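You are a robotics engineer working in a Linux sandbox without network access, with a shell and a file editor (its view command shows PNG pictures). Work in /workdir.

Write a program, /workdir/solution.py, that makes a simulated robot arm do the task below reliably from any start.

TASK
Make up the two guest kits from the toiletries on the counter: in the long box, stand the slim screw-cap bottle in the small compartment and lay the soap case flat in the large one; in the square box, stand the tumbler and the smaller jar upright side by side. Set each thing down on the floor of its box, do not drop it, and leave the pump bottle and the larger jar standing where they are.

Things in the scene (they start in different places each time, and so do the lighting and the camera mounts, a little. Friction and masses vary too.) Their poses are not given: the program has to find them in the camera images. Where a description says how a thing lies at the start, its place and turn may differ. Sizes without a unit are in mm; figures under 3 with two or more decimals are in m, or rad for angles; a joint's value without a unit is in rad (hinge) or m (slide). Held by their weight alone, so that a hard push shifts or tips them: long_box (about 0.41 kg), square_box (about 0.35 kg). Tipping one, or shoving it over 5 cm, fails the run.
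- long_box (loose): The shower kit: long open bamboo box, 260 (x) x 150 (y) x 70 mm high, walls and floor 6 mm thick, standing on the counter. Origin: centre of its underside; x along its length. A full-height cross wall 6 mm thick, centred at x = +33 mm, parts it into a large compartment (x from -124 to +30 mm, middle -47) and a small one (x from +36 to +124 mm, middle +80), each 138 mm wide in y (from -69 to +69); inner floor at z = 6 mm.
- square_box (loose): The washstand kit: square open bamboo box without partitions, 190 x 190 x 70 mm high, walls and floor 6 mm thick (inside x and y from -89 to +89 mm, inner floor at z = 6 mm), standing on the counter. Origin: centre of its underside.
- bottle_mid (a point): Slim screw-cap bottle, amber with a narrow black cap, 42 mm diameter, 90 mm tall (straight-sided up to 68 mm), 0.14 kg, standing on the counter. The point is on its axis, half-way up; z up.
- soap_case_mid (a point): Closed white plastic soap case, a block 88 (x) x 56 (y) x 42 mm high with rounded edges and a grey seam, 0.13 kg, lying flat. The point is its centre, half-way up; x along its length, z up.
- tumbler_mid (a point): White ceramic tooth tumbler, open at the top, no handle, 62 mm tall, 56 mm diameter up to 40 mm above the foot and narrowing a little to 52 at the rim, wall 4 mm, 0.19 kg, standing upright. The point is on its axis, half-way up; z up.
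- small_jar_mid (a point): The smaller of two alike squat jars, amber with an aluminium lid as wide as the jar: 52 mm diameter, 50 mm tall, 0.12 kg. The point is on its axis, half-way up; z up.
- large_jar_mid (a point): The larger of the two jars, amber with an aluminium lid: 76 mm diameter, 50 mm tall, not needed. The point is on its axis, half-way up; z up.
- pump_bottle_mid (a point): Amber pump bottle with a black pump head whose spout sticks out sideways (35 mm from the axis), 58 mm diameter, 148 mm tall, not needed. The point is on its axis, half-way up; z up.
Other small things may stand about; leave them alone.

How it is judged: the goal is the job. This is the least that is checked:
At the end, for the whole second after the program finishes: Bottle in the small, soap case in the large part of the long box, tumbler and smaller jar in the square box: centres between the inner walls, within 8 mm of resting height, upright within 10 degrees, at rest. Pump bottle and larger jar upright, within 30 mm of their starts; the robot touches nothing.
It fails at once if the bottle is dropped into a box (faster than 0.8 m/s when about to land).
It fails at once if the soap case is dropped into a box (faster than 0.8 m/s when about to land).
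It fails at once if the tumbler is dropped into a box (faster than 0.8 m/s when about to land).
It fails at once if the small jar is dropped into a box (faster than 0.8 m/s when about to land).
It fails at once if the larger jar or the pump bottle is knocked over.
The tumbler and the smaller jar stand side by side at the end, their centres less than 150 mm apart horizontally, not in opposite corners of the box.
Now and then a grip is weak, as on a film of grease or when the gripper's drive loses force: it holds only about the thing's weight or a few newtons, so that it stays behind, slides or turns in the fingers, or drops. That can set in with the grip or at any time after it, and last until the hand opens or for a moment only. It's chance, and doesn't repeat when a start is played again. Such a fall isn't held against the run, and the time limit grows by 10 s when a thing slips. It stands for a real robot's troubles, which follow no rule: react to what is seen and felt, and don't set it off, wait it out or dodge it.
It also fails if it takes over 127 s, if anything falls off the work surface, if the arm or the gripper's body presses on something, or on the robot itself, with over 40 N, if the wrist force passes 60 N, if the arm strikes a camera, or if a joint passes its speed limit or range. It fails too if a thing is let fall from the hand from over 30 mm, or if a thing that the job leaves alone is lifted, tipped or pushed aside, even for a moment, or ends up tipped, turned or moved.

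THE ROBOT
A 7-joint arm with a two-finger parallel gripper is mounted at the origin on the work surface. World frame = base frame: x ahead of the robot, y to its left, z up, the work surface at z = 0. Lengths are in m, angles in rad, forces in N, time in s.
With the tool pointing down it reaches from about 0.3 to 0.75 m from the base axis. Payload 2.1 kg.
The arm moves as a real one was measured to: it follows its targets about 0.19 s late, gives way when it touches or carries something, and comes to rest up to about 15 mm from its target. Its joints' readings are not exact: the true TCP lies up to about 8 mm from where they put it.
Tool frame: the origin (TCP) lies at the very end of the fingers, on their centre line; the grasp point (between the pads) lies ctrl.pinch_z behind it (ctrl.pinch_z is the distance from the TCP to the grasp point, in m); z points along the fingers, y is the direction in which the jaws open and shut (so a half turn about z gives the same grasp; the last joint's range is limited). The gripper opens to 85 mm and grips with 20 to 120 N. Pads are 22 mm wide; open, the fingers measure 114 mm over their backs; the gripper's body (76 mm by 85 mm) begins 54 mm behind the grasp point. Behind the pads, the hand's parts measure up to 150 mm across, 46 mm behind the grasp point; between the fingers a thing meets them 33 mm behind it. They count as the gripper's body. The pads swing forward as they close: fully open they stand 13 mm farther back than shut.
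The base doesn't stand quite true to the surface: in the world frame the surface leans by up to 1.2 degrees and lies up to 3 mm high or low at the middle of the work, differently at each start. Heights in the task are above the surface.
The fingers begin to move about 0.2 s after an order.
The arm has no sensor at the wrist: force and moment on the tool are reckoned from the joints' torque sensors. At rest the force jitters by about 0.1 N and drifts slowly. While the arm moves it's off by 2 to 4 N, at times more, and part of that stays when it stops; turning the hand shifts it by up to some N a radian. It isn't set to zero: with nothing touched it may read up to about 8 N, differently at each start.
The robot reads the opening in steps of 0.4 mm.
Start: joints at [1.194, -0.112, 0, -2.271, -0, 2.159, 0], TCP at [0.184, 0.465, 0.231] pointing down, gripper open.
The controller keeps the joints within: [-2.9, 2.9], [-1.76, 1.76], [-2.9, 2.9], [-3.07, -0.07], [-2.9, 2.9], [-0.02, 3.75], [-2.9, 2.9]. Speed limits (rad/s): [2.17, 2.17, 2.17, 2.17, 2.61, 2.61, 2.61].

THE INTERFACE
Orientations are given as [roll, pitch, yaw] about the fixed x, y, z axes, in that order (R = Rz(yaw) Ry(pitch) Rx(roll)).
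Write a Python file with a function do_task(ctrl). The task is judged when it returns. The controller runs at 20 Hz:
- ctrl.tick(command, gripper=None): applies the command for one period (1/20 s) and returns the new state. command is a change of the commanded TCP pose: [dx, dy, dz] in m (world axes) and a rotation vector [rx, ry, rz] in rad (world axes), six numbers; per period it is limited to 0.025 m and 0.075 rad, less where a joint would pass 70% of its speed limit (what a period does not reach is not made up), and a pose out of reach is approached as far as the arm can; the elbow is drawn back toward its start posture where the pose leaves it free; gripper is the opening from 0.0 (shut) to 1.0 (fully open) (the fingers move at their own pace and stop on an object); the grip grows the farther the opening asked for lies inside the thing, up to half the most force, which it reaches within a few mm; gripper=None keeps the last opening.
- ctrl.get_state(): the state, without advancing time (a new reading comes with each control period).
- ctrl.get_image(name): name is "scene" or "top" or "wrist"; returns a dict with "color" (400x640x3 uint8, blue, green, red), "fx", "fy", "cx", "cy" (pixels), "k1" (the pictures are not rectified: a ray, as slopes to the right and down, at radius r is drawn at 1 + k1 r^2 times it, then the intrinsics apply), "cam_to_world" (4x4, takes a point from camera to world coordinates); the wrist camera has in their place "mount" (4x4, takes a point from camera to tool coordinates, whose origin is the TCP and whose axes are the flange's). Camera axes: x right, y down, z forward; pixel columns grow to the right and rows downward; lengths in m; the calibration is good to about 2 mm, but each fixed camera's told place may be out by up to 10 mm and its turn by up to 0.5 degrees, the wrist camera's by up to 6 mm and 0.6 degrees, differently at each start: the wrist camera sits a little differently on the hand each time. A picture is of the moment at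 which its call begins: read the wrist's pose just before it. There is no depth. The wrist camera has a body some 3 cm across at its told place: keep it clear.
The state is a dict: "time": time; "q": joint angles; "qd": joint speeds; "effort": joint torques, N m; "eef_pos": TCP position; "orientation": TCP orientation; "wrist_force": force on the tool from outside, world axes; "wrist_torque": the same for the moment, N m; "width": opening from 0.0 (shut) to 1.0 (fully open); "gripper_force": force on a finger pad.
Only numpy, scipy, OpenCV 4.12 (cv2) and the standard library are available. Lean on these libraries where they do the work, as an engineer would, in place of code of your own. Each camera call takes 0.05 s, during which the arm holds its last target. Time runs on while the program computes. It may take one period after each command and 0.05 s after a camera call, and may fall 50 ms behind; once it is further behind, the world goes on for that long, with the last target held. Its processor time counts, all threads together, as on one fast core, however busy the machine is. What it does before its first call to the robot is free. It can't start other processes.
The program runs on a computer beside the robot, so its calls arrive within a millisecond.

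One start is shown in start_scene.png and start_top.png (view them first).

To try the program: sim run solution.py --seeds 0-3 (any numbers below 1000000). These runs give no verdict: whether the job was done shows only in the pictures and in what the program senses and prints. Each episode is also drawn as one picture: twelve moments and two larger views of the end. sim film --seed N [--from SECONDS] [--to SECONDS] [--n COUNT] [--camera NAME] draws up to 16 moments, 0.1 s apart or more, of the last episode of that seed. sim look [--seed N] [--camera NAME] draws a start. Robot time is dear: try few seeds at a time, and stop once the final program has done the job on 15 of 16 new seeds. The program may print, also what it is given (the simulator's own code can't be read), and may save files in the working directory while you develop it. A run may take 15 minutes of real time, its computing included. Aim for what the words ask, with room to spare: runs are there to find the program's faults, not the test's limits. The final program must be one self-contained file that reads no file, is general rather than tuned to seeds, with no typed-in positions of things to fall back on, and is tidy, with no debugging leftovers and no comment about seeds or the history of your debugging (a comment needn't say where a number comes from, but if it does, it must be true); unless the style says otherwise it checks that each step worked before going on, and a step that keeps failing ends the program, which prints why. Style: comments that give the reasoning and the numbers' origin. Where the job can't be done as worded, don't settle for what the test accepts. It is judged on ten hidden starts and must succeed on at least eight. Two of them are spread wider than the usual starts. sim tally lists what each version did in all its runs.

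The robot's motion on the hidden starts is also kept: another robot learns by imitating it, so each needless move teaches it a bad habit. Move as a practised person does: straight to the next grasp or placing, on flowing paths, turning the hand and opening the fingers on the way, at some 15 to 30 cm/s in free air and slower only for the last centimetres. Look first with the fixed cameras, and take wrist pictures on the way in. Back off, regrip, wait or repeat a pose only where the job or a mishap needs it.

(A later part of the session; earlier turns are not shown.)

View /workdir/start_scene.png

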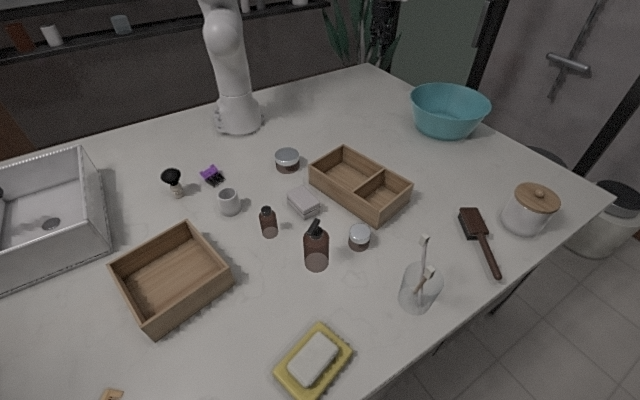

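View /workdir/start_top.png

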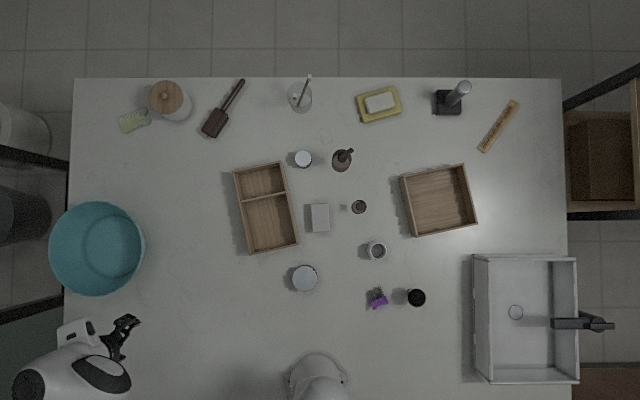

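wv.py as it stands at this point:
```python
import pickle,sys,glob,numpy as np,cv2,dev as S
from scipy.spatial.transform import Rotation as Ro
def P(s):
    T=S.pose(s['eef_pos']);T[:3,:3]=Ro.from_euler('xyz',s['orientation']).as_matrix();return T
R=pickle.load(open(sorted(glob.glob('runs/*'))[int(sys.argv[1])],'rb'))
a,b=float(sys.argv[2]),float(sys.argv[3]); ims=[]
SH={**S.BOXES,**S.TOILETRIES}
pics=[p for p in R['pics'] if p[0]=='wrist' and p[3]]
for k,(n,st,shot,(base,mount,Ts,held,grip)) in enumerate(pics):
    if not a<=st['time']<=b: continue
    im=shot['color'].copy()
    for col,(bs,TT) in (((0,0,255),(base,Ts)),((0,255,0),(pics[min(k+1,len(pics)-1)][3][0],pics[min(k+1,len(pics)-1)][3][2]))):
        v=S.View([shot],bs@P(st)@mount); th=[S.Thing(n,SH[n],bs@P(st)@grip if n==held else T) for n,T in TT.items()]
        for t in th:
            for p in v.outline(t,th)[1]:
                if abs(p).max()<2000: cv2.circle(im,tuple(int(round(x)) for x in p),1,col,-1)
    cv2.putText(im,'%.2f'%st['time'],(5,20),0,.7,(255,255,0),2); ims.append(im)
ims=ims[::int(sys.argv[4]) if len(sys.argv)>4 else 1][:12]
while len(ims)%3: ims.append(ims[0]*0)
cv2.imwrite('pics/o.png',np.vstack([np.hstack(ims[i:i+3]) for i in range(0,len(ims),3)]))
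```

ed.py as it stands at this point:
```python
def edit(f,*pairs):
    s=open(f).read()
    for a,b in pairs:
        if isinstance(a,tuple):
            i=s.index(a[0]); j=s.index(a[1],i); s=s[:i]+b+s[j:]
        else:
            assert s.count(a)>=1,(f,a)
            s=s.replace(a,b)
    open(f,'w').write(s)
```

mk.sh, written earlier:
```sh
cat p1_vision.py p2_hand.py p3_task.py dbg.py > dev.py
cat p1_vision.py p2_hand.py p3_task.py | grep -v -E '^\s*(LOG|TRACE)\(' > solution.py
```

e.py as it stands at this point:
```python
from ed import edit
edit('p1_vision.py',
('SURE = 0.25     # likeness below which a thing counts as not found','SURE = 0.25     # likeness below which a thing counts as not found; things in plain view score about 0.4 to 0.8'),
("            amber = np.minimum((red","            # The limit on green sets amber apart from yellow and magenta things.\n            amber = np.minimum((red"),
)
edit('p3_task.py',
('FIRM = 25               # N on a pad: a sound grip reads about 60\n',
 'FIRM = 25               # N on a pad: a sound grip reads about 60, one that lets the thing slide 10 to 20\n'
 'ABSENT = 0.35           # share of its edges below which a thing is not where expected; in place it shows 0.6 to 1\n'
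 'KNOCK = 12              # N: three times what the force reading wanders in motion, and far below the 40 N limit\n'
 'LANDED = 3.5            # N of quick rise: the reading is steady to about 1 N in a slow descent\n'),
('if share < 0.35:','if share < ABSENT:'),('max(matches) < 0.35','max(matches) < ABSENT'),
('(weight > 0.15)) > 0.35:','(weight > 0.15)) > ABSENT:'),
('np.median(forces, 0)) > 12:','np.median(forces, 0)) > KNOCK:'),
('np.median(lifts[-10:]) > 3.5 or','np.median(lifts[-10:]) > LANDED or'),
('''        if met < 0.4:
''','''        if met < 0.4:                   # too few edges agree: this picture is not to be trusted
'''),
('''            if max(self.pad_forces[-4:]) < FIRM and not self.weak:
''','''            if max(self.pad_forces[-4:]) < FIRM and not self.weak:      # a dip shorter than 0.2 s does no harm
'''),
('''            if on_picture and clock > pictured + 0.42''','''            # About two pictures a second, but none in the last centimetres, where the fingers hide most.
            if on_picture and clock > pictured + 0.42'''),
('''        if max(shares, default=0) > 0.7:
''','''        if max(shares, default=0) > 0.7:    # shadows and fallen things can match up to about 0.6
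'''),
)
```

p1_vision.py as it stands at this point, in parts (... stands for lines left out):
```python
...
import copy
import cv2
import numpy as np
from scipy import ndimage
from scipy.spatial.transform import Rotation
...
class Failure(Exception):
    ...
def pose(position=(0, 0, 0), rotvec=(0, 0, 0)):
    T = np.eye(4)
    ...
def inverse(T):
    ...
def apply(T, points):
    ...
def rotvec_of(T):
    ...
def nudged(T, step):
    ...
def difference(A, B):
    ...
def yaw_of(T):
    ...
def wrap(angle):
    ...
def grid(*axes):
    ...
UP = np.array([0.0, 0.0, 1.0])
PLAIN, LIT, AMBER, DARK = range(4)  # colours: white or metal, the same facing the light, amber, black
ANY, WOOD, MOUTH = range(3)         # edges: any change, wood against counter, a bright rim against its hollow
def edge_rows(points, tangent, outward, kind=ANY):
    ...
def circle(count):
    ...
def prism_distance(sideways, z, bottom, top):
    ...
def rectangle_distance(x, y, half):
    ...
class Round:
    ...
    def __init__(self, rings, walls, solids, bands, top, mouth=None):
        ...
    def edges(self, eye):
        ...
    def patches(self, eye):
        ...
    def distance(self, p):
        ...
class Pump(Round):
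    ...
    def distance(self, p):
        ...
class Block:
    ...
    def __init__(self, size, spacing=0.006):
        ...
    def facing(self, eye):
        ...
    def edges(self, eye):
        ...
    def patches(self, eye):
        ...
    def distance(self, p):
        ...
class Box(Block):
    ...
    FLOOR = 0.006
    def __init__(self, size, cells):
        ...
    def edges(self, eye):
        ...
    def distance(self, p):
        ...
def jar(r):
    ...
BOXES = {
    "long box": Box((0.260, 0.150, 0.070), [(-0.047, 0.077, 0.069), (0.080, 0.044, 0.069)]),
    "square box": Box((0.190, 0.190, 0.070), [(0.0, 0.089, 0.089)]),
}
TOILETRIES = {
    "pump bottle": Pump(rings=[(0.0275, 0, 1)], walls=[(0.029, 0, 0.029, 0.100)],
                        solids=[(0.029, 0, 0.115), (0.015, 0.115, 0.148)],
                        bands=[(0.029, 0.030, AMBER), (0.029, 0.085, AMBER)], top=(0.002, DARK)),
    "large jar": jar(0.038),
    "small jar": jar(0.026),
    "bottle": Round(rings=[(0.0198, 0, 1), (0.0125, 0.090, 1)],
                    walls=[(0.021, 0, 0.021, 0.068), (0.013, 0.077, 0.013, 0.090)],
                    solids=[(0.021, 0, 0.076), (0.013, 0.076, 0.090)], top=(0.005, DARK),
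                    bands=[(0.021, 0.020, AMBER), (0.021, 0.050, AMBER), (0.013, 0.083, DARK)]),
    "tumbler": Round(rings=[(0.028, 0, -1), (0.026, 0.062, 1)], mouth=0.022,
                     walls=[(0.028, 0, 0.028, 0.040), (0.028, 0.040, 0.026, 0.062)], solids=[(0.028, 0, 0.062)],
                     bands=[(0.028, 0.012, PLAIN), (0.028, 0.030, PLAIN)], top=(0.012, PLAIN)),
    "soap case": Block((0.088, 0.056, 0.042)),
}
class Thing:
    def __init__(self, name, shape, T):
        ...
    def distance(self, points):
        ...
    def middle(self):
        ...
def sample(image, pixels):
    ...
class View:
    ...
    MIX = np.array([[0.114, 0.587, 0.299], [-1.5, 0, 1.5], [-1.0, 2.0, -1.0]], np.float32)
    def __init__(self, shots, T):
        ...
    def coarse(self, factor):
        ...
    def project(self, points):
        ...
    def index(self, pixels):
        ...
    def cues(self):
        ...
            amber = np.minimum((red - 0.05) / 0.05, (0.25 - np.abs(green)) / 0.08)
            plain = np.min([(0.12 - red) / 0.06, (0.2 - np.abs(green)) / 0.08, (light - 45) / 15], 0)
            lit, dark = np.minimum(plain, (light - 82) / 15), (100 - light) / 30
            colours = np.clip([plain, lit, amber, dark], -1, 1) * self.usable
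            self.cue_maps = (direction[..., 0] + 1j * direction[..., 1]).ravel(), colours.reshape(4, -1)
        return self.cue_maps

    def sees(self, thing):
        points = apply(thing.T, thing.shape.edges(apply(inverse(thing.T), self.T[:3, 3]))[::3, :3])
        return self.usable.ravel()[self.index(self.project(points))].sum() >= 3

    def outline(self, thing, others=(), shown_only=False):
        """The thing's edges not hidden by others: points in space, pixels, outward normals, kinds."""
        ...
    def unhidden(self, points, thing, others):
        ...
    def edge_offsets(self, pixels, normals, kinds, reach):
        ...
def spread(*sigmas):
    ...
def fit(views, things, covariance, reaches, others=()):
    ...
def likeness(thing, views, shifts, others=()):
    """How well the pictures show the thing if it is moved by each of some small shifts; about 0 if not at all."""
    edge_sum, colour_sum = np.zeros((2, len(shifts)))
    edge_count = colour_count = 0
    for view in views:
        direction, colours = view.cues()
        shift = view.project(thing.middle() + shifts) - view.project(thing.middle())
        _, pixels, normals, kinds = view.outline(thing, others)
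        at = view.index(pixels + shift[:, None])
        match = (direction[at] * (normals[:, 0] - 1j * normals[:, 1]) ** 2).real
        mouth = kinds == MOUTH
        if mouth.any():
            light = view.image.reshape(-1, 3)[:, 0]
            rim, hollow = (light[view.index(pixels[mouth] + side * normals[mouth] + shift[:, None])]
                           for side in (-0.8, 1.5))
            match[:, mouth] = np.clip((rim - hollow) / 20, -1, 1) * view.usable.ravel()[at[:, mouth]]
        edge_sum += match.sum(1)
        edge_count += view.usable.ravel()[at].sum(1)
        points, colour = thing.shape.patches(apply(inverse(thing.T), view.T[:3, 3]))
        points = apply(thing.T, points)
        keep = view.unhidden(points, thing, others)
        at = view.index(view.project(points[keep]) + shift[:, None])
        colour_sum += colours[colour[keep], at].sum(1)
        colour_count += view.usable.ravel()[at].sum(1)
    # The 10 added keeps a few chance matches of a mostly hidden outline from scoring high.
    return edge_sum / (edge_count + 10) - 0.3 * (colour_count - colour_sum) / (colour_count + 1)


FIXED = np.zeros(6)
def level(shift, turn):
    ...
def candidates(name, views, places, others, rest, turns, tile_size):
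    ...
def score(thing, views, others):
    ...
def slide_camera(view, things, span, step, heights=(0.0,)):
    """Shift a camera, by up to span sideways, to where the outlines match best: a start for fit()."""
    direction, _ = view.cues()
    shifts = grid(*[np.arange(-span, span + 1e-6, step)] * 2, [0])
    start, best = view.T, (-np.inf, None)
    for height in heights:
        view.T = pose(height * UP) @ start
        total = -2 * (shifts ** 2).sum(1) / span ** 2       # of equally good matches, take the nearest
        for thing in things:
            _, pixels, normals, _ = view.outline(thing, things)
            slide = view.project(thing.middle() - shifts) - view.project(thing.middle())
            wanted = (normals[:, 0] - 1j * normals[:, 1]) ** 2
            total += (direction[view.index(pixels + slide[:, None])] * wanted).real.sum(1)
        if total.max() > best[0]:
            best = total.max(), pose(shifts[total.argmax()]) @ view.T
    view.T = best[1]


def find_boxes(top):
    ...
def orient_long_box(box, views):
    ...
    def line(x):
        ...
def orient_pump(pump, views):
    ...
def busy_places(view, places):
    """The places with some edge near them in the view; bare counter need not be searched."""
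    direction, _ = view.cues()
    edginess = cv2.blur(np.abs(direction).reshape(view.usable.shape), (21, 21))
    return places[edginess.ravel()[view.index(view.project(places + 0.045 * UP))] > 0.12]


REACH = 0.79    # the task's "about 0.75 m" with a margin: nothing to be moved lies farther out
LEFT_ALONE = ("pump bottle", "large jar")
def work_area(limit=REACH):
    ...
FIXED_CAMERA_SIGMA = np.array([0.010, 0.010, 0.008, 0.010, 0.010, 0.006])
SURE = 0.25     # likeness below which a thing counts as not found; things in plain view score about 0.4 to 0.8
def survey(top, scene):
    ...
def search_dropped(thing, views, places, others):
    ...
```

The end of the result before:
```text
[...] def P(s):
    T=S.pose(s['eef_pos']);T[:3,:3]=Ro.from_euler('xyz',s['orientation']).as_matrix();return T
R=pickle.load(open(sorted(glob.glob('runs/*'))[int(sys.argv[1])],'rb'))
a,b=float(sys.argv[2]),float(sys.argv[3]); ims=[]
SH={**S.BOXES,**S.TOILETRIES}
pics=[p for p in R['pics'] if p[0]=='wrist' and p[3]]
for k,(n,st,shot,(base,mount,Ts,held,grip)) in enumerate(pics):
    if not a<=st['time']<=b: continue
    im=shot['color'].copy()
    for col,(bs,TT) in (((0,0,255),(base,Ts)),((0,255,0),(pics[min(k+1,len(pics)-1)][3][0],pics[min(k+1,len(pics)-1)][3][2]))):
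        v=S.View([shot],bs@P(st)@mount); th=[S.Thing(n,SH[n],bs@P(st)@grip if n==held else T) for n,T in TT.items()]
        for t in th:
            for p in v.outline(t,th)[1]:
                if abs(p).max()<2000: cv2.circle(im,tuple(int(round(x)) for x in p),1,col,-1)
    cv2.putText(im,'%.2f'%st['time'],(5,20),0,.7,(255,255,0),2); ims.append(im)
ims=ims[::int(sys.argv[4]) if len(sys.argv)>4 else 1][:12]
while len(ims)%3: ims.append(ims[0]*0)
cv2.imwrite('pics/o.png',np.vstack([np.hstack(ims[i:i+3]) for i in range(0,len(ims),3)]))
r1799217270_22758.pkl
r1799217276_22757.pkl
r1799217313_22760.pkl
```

```bash
cd /workdir; python3 - <<'E'
import pickle
R=pickle.load(open('/workdir/runs/r1799217313_22760.pkl','rb'))
print('\n'.join(l for l in R['log'] if not l.startswith('cand'))[:9000])
E
OMP_NUM_THREADS=1 python3 wv.py 2 0 9
```

View /workdir/pics/o.png

```text
next soap case 2.85 [0.48 0.02 0.01 1.25 0.  ] 0.08 [16.61]
locate 3.35 ['lo'] 0.44 11.39 6.34 [13.53  2.28  7.47  2.75  1.29  0.67]
locate 3.80 ['lo'] 0.38 6.63 5.73 [-0.23  1.89 -2.84 -0.08  1.72  0.26]
locate 4.25 ['lo', 'so', 'la'] 0.23 6.98 4.57 [ 0.58  0.18 -0.68 -0.33  0.72 -1.6 ]
locate 4.70 ['lo', 'pu', 'so', 'la'] 0.10 7.42 3.92 [ 0.93 -1.35 -1.9   0.17  0.43 -0.22]
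shows soap case 0.07 46
locate 5.15 ['pu', 'bo', 'so', 'la'] 0.06 7.66 3.44 [-0.12 -1.79 -1.48  1.32  1.42 -3.95]
shows soap case 0.00 60
locate 5.60 ['bo', 'so', 'la'] 0.27 8.04 3.11 [-23.12  -7.37   2.15  -2.25   1.16   2.72]
shows soap case 0.04 55
mishap soap case: not where it was seen 5.60
mishap soap case: the hand met something 6.20
locate 7.05 ['bo', 'so', 'la'] 0.15 8.59 2.90 [-25.38  -1.62  -2.96  -2.98   0.06  -2.35]
next tumbler 15.57 [ 0.4  -0.11  0.02  1.22  0.  ] 0.08 [22.4]
locate 16.07 ['sq', 'tu', 'bo', 'so', 'la'] 0.35 10.03 4.16 [-19.55   2.73  -4.08   5.19   2.73   5.32]
shows tumbler 0.11 83
locate 16.52 ['sq', 'tu', 'so', 'la'] 0.37 10.15 3.87 [-23.     2.71  -0.76   0.61   0.24  -1.7 ]
shows tumbler 0.09 82
locate 16.97 ['sq', 'tu'] 0.35 10.18 2.76 [-19.22  -0.34   9.88  -3.65   0.02  -4.17]
shows tumbler 0.07 82
mishap tumbler: not where it was seen 16.97
locate 18.12 ['sq', 'tu', 'so'] 0.34 10.67 3.08 [-23.94  -0.07  -6.45   5.61  -0.68  -3.53]
shows tumbler 0.89 81
shows tumbler 0.45 71
shows tumbler 0.32 82
shows tumbler 0.15 67
shows tumbler 0.21 75
next tumbler 18.17 [ 0.44 -0.11  0.02  1.22  0.  ] 0.08 [21.78]
locate 18.67 ['sq', 'tu', 'so'] 0.61 10.87 4.04 [ 1.64  2.56 -5.33  2.59  1.66 -2.36]
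shows tumbler 0.92 83
locate 19.12 ['sq', 'tu', 'so'] 0.59 4.11 3.49 [ 0.3  -0.31  1.06  1.28  1.77 -0.53]
shows tumbler 0.94 83
locate 19.57 ['sq', 'tu'] 0.86 3.67 2.60 [-0.33 -3.48  0.9  -0.56 -0.27 -0.99]
shows tumbler 0.92 83
grip tumbler 20.57 53.10 66.59 [ 0.18 -1.77 20.01] [ 1.57 -0.75  3.3 ]
note tumbler [ 1.43 -0.08 -0.14  0.    0.    0.  ] 27
mishap tumbler: the hand met something 21.07
locate 21.57 ['sq'] 0.81 2.71 2.63 [-0.01  0.25 -0.07 -0.09  0.09 -0.23]
still tumbler 0.70
locate 22.02 ['sq', 'so'] 0.56 3.72 3.09 [-1.19  2.69  0.27  0.09  0.19 -0.48]
still tumbler 0.63
locate 22.47 ['sq'] 0.27 3.71 3.16 [ 0.35 -0.09  0.37 -0.21 -0.13  0.05]
still tumbler 0.81
down tumbler 23.57 4.65 [ 2.19 -1.64 12.45] [-4.3 -4.1 -4.4 -4.6 -4.8 -5.2 -4.   2.1] [23.  22.  21.2 20.4 19.5 18.3 16.9 16.8]
next bottle 23.87 [ 0.6  -0.03  0.04  0.52  0.  ] 0.06 [19.8]
locate 24.37 ['sq', 'tu'] 0.83 3.86 2.80 [ 0.4   0.28 -0.9  -0.33  0.01  0.31]
shows tumbler 1.00 82
placed tumbler 1.00 [ 2.81 36.64  6.  ]
locate 24.82 ['sq', 'tu'] 0.76 3.63 2.57 [-0.04 -0.86 -0.87 -0.46 -1.19  0.22]
locate 25.27 ['sq', 'tu', 'bo'] 0.53 4.06 2.62 [-1.08 -0.34 -0.33 -0.37  0.27 -0.44]
locate 25.72 ['bo', 'so', 'la'] 0.07 4.14 2.78 [-0.14  0.49  0.13  0.42  0.05  0.18]
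shows bottle 0.08 59
locate 26.17 ['bo', 'so', 'la'] 0.09 4.42 2.63 [ 0.29 -0.38 -0.26 -0.53 -0.34 -0.46]
shows bottle 0.08 59
mishap bottle: not where it was seen 26.17
locate 27.17 ['sm', 'so', 'la'] 0.08 4.84 3.40 [-0.71 -0.49 -0.32 -0.54  0.84  1.95]
shows bottle 0.97 59
shows bottle 0.30 43
shows bottle 0.00 49
shows bottle 0.15 47
shows bottle 0.29 59
next bottle 27.22 [ 0.63 -0.03  0.04  0.52  0.  ] 0.06 [11.51]
locate 27.72 ['pu', 'sm', 'bo', 'so', 'la'] 0.39 4.96 2.68 [-1.18 -0.5  -0.11 -0.75  0.9   1.18]
shows bottle 0.97 59
grip bottle 28.82 40.18 60.81 [ 0.18  0.39 43.71] [-0.36  0.25  2.54]
note bottle [ 1.68 -0.09 -0.15  0.    0.    0.  ] 18
locate 29.37 ['pu', 'sm', 'so'] 0.00 5.12 3.39 [-0.71 -0.1  -0.09 -0.15  0.38  0.45]
still bottle 0.94
locate 29.82 ['pu', 'sm', 'so'] 0.06 6.13 3.63 [-0.59 -0.47 -0.51 -0.78  0.24  1.53]
still bottle 1.00
locate 30.27 ['lo', 'pu', 'sm'] 0.21 6.80 3.89 [-0.51  0.21  2.    3.32  2.25 -1.74]
still bottle 0.94
locate 30.72 ['lo', 'pu', 'sm'] 0.26 7.40 3.58 [ 0.44  1.11 -1.61  1.44  0.73 -0.18]
still bottle 0.94
locate 31.17 ['lo', 'pu'] 0.38 8.02 3.24 [-21.49  -1.64  -3.39  -1.29   2.04  -1.44]
still bottle 0.89
locate 31.62 ['lo', 'pu'] 0.72 8.51 3.13 [-24.74  -1.77  -5.88  -2.98   3.31   0.91]
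still bottle 1.00
mishap bottle: the hand met something 32.27
locate 32.77 ['lo'] 0.78 3.23 3.01 [-0.75  0.22 -0.04  0.01  1.56 -0.03]
still bottle 0.94
down bottle 33.72 5.22 [-3.22 -1.42  9.64] [-4.1 -4.2 -4.2 -4.3 -3.9 -3.8 -3.6 13. ] [25.5 23.8 22.6 21.9 21.2 20.5 19.7 18.5]
next soap case 34.02 [0.48 0.02 0.01 1.31 0.  ] 0.08 [15.81]
locate 34.52 ['lo', 'bo'] 0.94 3.14 2.26 [-1.31 -0.69 -1.01 -1.46 -0.35  0.58]
shows bottle 0.98 59
placed bottle 0.98 [78.65 -1.76  6.  ]
locate 34.97 ['lo', 'pu', 'bo'] 0.74 3.23 2.47 [-2.48  0.96  0.22  0.87  4.63 -5.94]
locate 35.42 ['lo', 'pu', 'bo', 'so'] 0.85 3.99 2.36 [-0.15 -0.53 -0.07 -0.12  0.87  1.36]
locate 35.87 ['pu', 'so', 'la'] 0.66 4.02 2.16 [ 0.67 -0.4   3.08 -1.36  0.87 -4.14]
shows soap case 0.67 39
locate 36.32 ['so', 'la'] 0.82 3.65 2.25 [ 0.18 -0.32  1.17 -0.98 -0.43  1.52]
shows soap case 0.82 55
grip soap case 37.32 54.85 65.03 [-1.34 -2.31 13.54] [2.56 0.71 0.83]
note soap case [ 0.18 -0.01  0.1   0.    0.    0.  ] 2
locate 37.87 [] 0.00 2.55 2.55 [-0. -0.  0.  0.  0. -0.]
locate 38.32 ['pu', 'la'] 0.87 3.87 2.46 [-0.57 -2.    0.27 -0.46  1.43 -0.07]
locate 38.77 ['lo', 'pu', 'la'] 0.87 3.77 2.54 [-1.6   1.18 -0.12  0.32  1.05  0.42]
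locate 39.22 ['lo', 'bo'] 0.92 3.73 2.29 [-0.68 -0.54 -4.13 -4.18 -2.41 -0.62]
down soap case 40.42 3.67 [0.9  0.65 9.98] [-3.4 -3.3 -2.9 -2.8 -2.7 -2.5 -0.5  1.9] [23.2 22.1 21.3 20.7 20.  19.1 18.  16.6]
next small jar 40.72 [ 0.69 -0.1   0.01  1.4   0.  ] 0.07 [68.]
locate 41.22 ['lo', 'bo', 'so'] 0.87 2.72 1.85 [ 0.74 -0.39 -1.19 -0.33 -1.22 -0.15]
shows soap case 1.00 46
placed soap case 1.00 [-44.48   3.22   6.  ]
locate 41.67 ['lo', 'bo', 'so'] 0.93 3.03 2.02 [-1.61  2.18  0.22  1.4   0.27  0.77]
locate 42.12 ['lo', 'pu', 'bo', 'so', 'la'] 0.77 3.52 2.04 [ 1.3   2.72  1.36 -0.61  2.19 -0.71]
locate 42.57 ['lo', 'pu', 'la'] 0.77 3.49 2.04 [ 0.21  1.12  2.6   1.45 -1.23  1.47]
locate 43.02 ['pu', 'sm', 'la'] 0.83 3.47 2.07 [ 2.47  1.53  0.76  0.07 -1.03  3.84]
shows small jar 0.95 41
locate 43.47 ['sm'] 0.72 3.30 2.09 [ 1.54 -0.81 -0.11  0.23 -0.18  0.01]
shows small jar 0.79 58
grip small jar 44.82 50.31 63.19 [-1.99 -1.01 16.99] [1.27 1.57 3.49]
note small jar [ 2.94 -0.1  -0.17  0.    0.    0.  ] 24
locate 45.37 [] 0.00 3.03 3.03 [ 0. -0.  0.  0. -0. -0.]
still small jar 1.00
locate 45.82 ['sq', 'tu'] 0.59 4.23 2.38 [ 2.82 -0.   -1.68  0.59 -0.78  1.23]
still small jar 0.92
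locate 46.27 ['sq', 'tu'] 0.32 3.69 2.36 [-0.16  0.65 -0.82  0.31 -0.48  0.48]
still small jar 0.92
locate 46.72 ['sq', 'tu'] 0.90 4.58 2.39 [ 0.76 -1.1   0.78  0.07  0.32  1.98]
still small jar 0.88
locate 47.17 ['sq', 'tu'] 1.00 2.70 2.21 [-1.08 -1.96  0.43  0.84  0.48 -0.36]
still small jar 0.92
down small jar 47.87 6.37 [ 0.64 -0.39  9.43] [-3.7 -3.9 -3.6 -3.4 -3.  -3.3 -3.  12.2] [26.  24.  22.6 21.8 21.3 20.8 20.3 19.5]
locate 49.27 ['sq', 'tu', 'sm'] 0.69 3.26 2.34 [ 1.2   1.48 -0.24  2.73  1.62  0.01]
shows small jar 0.78 63
placed small jar 0.78 [  2.95 -39.06   6.  ]
```

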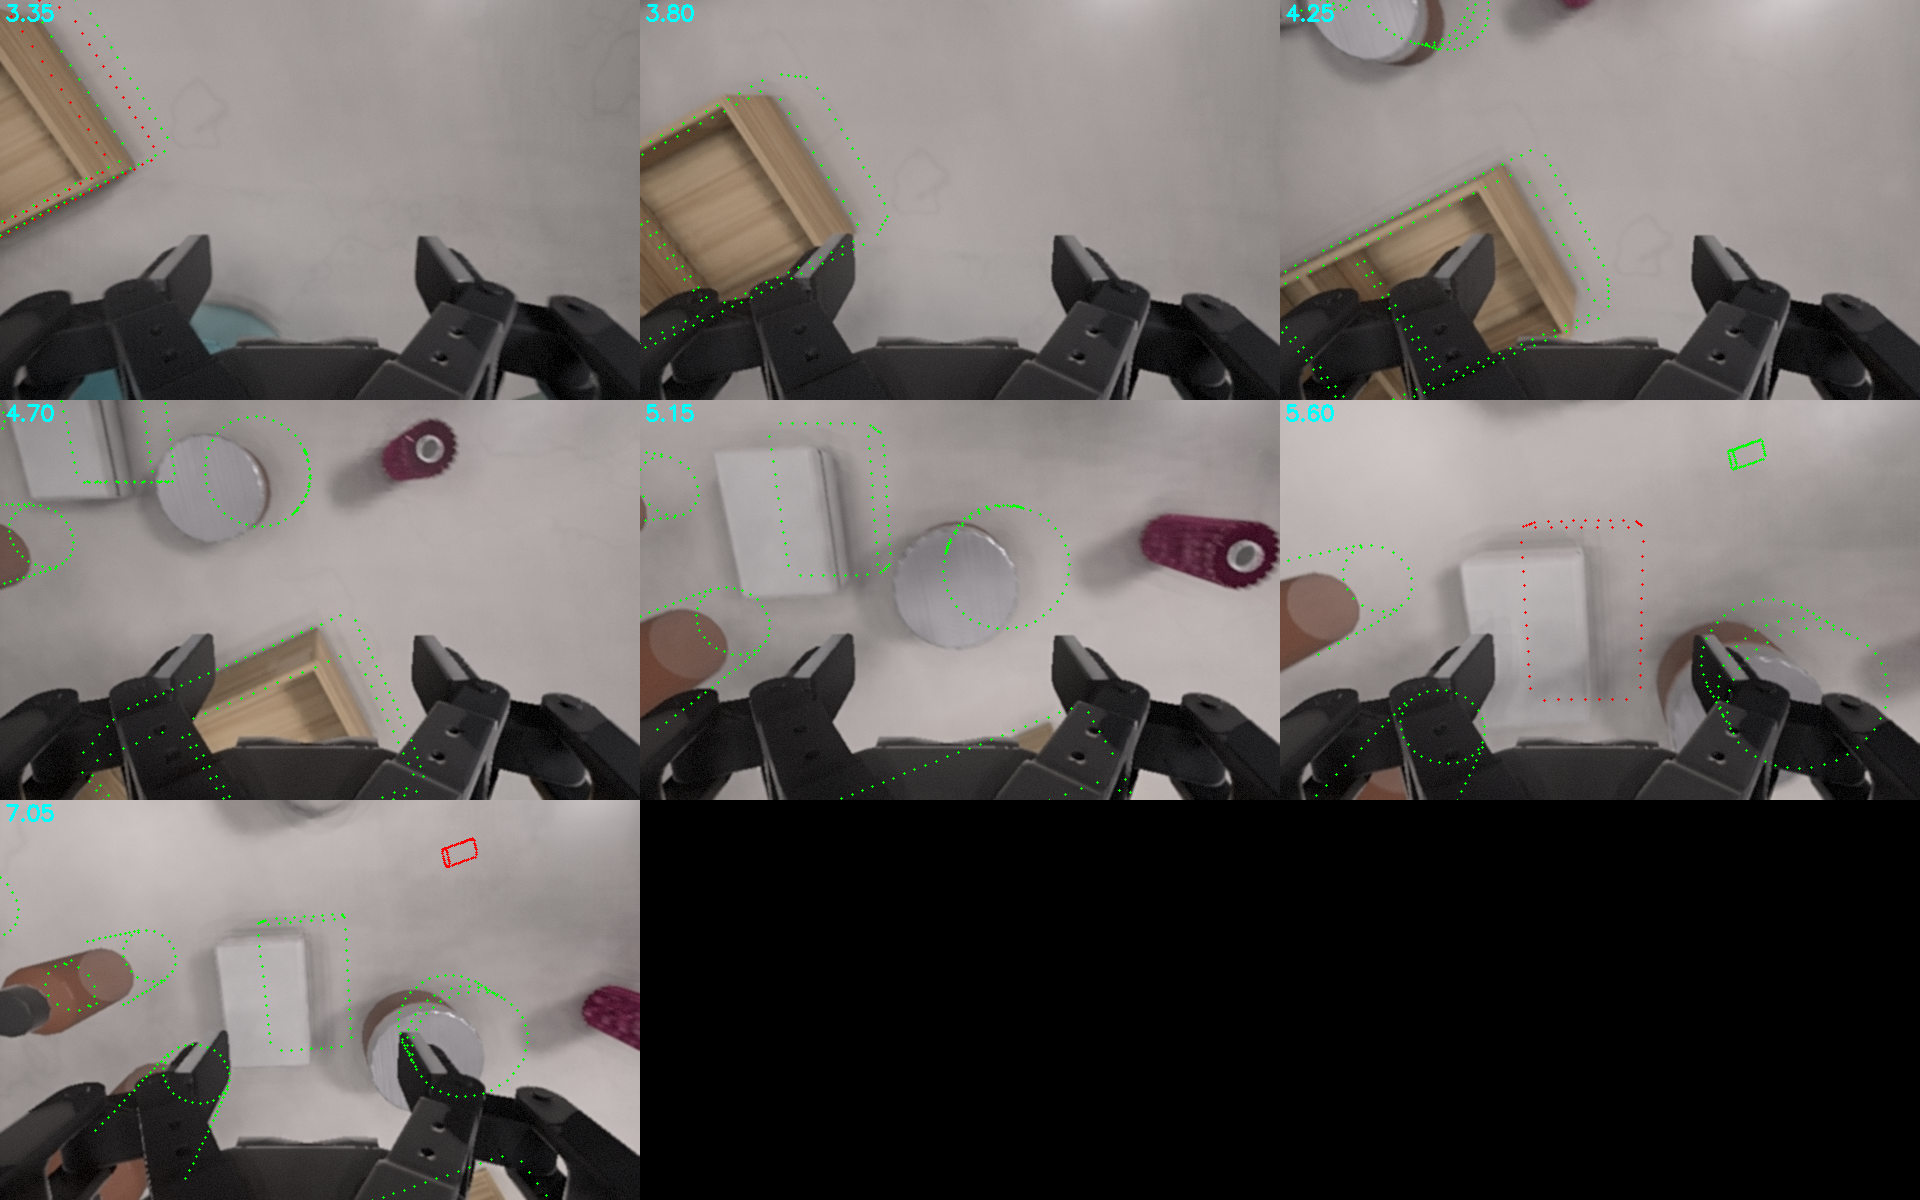

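```bash
cd /workdir; cat > mkset.py <<'E'
import pickle,glob,numpy as np,dev as S
from scipy.spatial.transform import Rotation as Ro
def P(s):
    T=S.pose(s['eef_pos']);T[:3,:3]=Ro.from_euler('xyz',s['orientation']).as_matrix();return T
out=[]
for f in sorted(glob.glob('old/*')+glob.glob('runs/*')):
    try: R=pickle.load(open(f,'rb')); pics=[p for p in R['pics'] if p[0]=='wrist' and p[3]]
    except Exception: continue
    if f<'old/r1799215500' and f.startswith('old'): continue
    loc={l.split()[1]:float(l.split(']')[1].split()[0]) for l in R['log'] if l.startswith('locate')}
    first=[k for k,p in enumerate(pics) if p[3][3]][0]
    print(f,len(pics),'base error',(S.difference(pics[first][3][0]@P(pics[first][1]),P(pics[first][1]))*1e3).round(0),'met',np.round(sorted(loc.values())[:6],2), list(loc.values())[:5])
    if '22760' in f or '16081' in f or '16080' in f or '15039' in f: continue
    for k,(n,st,shot,(base,mount,Ts,held,grip)) in enumerate(pics[:-1]):
        if '%.2f'%st['time'] in loc and (k<first or k%3==0):
            j=pics[max(k+1,min(first,4))][3] if k<first else pics[k+1][3]
            out.append(dict(shot=shot,st=st,base=j[0],mount=mount,Ts=Ts,held=held,grip=grip,k=k if k<first else -1))
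R=pickle.load(open('runs/r1799217313_22760.pkl','rb')); pics=[p for p in R['pics'] if p[0]=='wrist' and p[3]]
for k in range(6):
    n,st,shot,(base,mount,Ts,held,grip)=pics[k]; out.append(dict(shot=shot,st=st,base=pics[-20][3][0],mount=mount,Ts=pics[0][3][2],held=None,grip=None,k=k))
pickle.dump(out,open('data/wset.pkl','wb')); print(len(out))
E
python3 mkset.py
```

```text
old/r1799215530_28800.pkl 44 base error [-13.  -6.   0.  -5.  14.  -2.] met [0.   0.   0.   0.   0.73 0.74] [0.94, 0.74, 0.76, 0.82, 0.88]
old/r1799215535_28804.pkl 44 base error [-5.  2. -4. -4. 15. -5.] met [0.7  0.71 0.74 0.75 0.81 0.81] [0.81, 0.71, 0.92, 0.86, 0.86]
old/r1799215537_28802.pkl 47 base error [-5.  0. -4.  5.  9. -6.] met [0.61 0.64 0.64 0.68 0.7  0.72] [0.86, 1.0, 0.95, 0.92, 0.84]
old/r1799215542_28805.pkl 46 base error [-3.  1. -5.  7. 10. -9.] met [0.63 0.77 0.78 0.8  0.81 0.83] [0.81, 0.98, 0.92, 0.85, 0.63]
old/r1799215586_4253.pkl 45 base error [ -6.  -6.  -5. -12.  12. -10.] met [0.65 0.68 0.68 0.73 0.74 0.8 ] [0.89, 0.65, 0.74, 0.68, 0.8]
old/r1799215596_5011.pkl 46 base error [-7. -0. -0.  3.  9. -9.] met [0.7  0.7  0.72 0.76 0.78 0.79] [0.8, 0.89, 0.9, 0.92, 0.9]
old/r1799215736_16081.pkl 67 base error [ -4.   1.  -4.   4.   5. -15.] met [0.   0.44 0.51 0.6  0.69 0.69] [0.81, 0.87, 0.86, 0.95, 0.93]
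old/r1799215737_16080.pkl 56 base error [  2.  12.  -0.  13.   4. -10.] met [0.   0.   0.   0.   0.   0.44] [0.0, 1.0, 0.72, 0.83, 0.92]
old/r1799216431_4220.pkl 46 base error [-15.  16.   1.  18.  19. -10.] met [0.5  0.54 0.66 0.72 0.74 0.75] [0.5, 0.76, 0.81, 0.94, 0.91]
old/r1799216447_4217.pkl 46 base error [-9. 11. -0. 17. 13. -6.] met [0.37 0.55 0.6  0.64 0.71 0.74] [0.37, 0.55, 0.71, 0.79, 0.85]
old/r1799216459_4216.pkl 55 base error [ 11.  13.  -2.  11.   1. -16.] met [0.   0.66 0.68 0.72 0.73 0.73] [0.68, 0.93, 0.86, 0.85, 0.85]
old/r1799216662_15039.pkl 58 base error [-15.  -2.  -4.  10.  10. -12.] met [0.   0.54 0.61 0.67 0.68 0.73] [0.61, 0.84, 0.97, 0.88, 0.93]
runs/r1799217270_22758.pkl 45 base error [ 13. -15.  -3.   8.  -3.  -4.] met [0.   0.   0.66 0.66 0.67 0.68] [0.91, 0.67, 0.66, 0.94, 0.68]
runs/r1799217276_22757.pkl 51 base error [-6.  3. -3.  8.  4. -7.] met [0.   0.69 0.71 0.73 0.74 0.75] [1.0, 0.8, 0.91, 0.87, 0.77]
runs/r1799217313_22760.pkl 56 base error [15.  2.  2.  6.  4. -3.] met [0.   0.   0.   0.06 0.06 0.07] [0.44, 0.38, 0.23, 0.1, 0.06]
195
```

```bash
cd /workdir; cat > e.py <<'E'
from ed import edit
edit('p1_vision.py',
('''    def sees(self, thing):''','''    def agreement(self, pixels, normals, kinds):
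        """How well the picture agrees, -1..1, with edges put at the pixels (which may hold several placings)."""
        at = self.index(pixels)
        match = (self.cues()[0][at] * (normals[:, 0] - 1j * normals[:, 1]) ** 2).real
        # A rim is brighter than its hollow and wood is redder than the counter, which tells near-by edges apart.
        for kind, channel, inward in ((MOUTH, 0, 0.8), (WOOD, 1, 1.5)):
            these = kinds == kind
            if these.any():
                values = self.image.reshape(-1, 3)[:, channel]
                inside, outside = (values[self.index(pixels[:, these] + s * normals[these])] for s in (-inward, 1.5))
                match[:, these] = np.clip((inside - outside) / 20, -1, 1) * self.usable.ravel()[at[:, these]]
        return match

    def sees(self, thing):'''),
(('''        direction, colours = view.cues()
        shift''','''        points, colour = thing.shape.patches'''),'''        shift = view.project(thing.middle() + shifts) - view.project(thing.middle())
        _, pixels, normals, kinds = view.outline(thing, others)
        edge_sum += view.agreement(pixels + shift[:, None], normals, kinds).sum(1)
        edge_count += view.usable.ravel()[view.index(pixels + shift[:, None])].sum(1)
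'''),
('colour_sum += colours[colour[keep], at].sum(1)','colour_sum += view.cues()[1][colour[keep], at].sum(1)'),
('''    direction, _ = view.cues()
    shifts = grid(''','''    shifts = grid('''),
(('''            _, pixels, normals, _ = view.outline(thing, things)''','''        if total.max() > best[0]'''),'''            _, pixels, normals, kinds = view.outline(thing, things)
            slide = view.project(thing.middle() - shifts) - view.project(thing.middle())
            total += view.agreement(pixels + slide[:, None], normals, kinds).sum(1)
'''),
)
E
cp p1_vision.py old/p1_before.py; cp dev.py olddev.py; python3 e.py; sh mk.sh
cat > lt.py <<'E'
import pickle,sys,time,numpy as np,multiprocessing as mp,dev,olddev
from scipy.spatial.transform import Rotation as Ro
D=pickle.load(open('data/wset.pkl','rb'))
def one(a):
    i,rep,var=a; S=olddev if var[0]=='old' else dev
    d=D[i]; rng=np.random.default_rng(i*10+rep); st=d['st']
    T=S.pose(st['eef_pos']);T[:3,:3]=Ro.from_euler('xyz',st['orientation']).as_matrix()
    view=S.View([d['shot']],d['mount']); w=st['width']*.085
    pad,tip=w/2-.002,-S.setback(w)
    (left,row),(right,_),(_,palm)=view.project(np.array([[-0.013,pad,tip],[-0.013,-pad,tip],[-0.034,0,-0.100]])).astype(int)
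    view.usable[palm:]=view.usable[row:,:left]=view.usable[row:,right:]=0
    true=d['base']@T@d['mount']
    view.T=S.nudged(true,np.r_[np.clip(rng.normal(0,.012,2),-.026,.026),rng.normal(0,.004),rng.normal(0,.009,3)])
    SH={**S.BOXES,**S.TOILETRIES}
    things=[S.Thing(n,SH[n],T0) for n,T0 in d['Ts'].items() if n!=d['held']]
    load=[S.Thing(d['held'],SH[d['held']],view.T@S.inverse(d['mount'])@d['grip'])] if d['held'] else []
    t=time.process_time(); seen=[x for x in things if view.sees(x)]
    n=sum(len(view.outline(x,things,True)[0]) for x in seen)
    if var[0]=='old': S.slide_camera(view,seen,.021,.003,(0,-.008,.008))
    else:
        c=view.coarse(var[1]); S.slide_camera(c,seen,var[2],var[3],var[4]); view.T=c.T
    t=time.process_time()-t
    met,cov=S.fit([view],things,S.spread([.008,.008,.006,.012,.012,.01],*[S.level(.0015,.015)]*len(things)),(.008,.004,.002),load)
    p=S.apply(true,np.array([0,0,true[2,3]])); e=S.apply(view.T@S.inverse(true),p)-p
    return met,np.hypot(*e[:2])*1e3,n,t*1e3,d['k'],np.sqrt(cov[0,0]+cov[1,1])*1e3,i
for var in eval(sys.argv[1]):
    with mp.Pool(4) as p: r=np.array(p.map(one,[(i,k,var) for i in range(len(D)) for k in range(4)]))
    bad=r[:,1]>8; ok=r[:,2]>=20
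    print(var,'t %.0f/%.0f ms'%(r[:,3].mean(),r[:,3].max()),'bad',bad[ok].sum(),'of',ok.sum(),' bad accepted at met>.4/.5/.6/.7',[int((bad&(r[:,0]>m)).sum()) for m in (.4,.5,.6,.7)],'good accepted',[int((~bad&(r[:,0]>m)).sum()) for m in (.4,.5,.6,.7)])
    if len(sys.argv)>2: print(np.round(r[bad&(r[:,0]>.4)],2))
E
OMP_NUM_THREADS=1 python3 lt.py "[('old',),('n',4,.036,.004,(0,)),('n',4,.036,.004,(0,-.008,.008)),('n',2,.036,.003,(0,)),('n',3,.036,.003,(0,))]"
```

```text
('old',) t 28/51 ms bad 76 of 742  bad accepted at met>.4/.5/.6/.7 [68, 63, 57, 42] good accepted [672, 668, 654, 627]
('n', 4, 0.036, 0.004, (0,)) t 8/17 ms bad 70 of 742  bad accepted at met>.4/.5/.6/.7 [64, 56, 50, 36] good accepted [681, 674, 663, 625]
('n', 4, 0.036, 0.004, (0, -0.008, 0.008)) t 20/44 ms bad 81 of 742  bad accepted at met>.4/.5/.6/.7 [78, 66, 63, 45] good accepted [668, 666, 653, 611]
('n', 2, 0.036, 0.003, (0,)) t 16/28 ms bad 69 of 742  bad accepted at met>.4/.5/.6/.7 [62, 56, 46, 35] good accepted [683, 682, 663, 634]
('n', 3, 0.036, 0.003, (0,)) t 13/28 ms bad 67 of 742  bad accepted at met>.4/.5/.6/.7 [62, 54, 46, 35] good accepted [685, 681, 667, 639]
```

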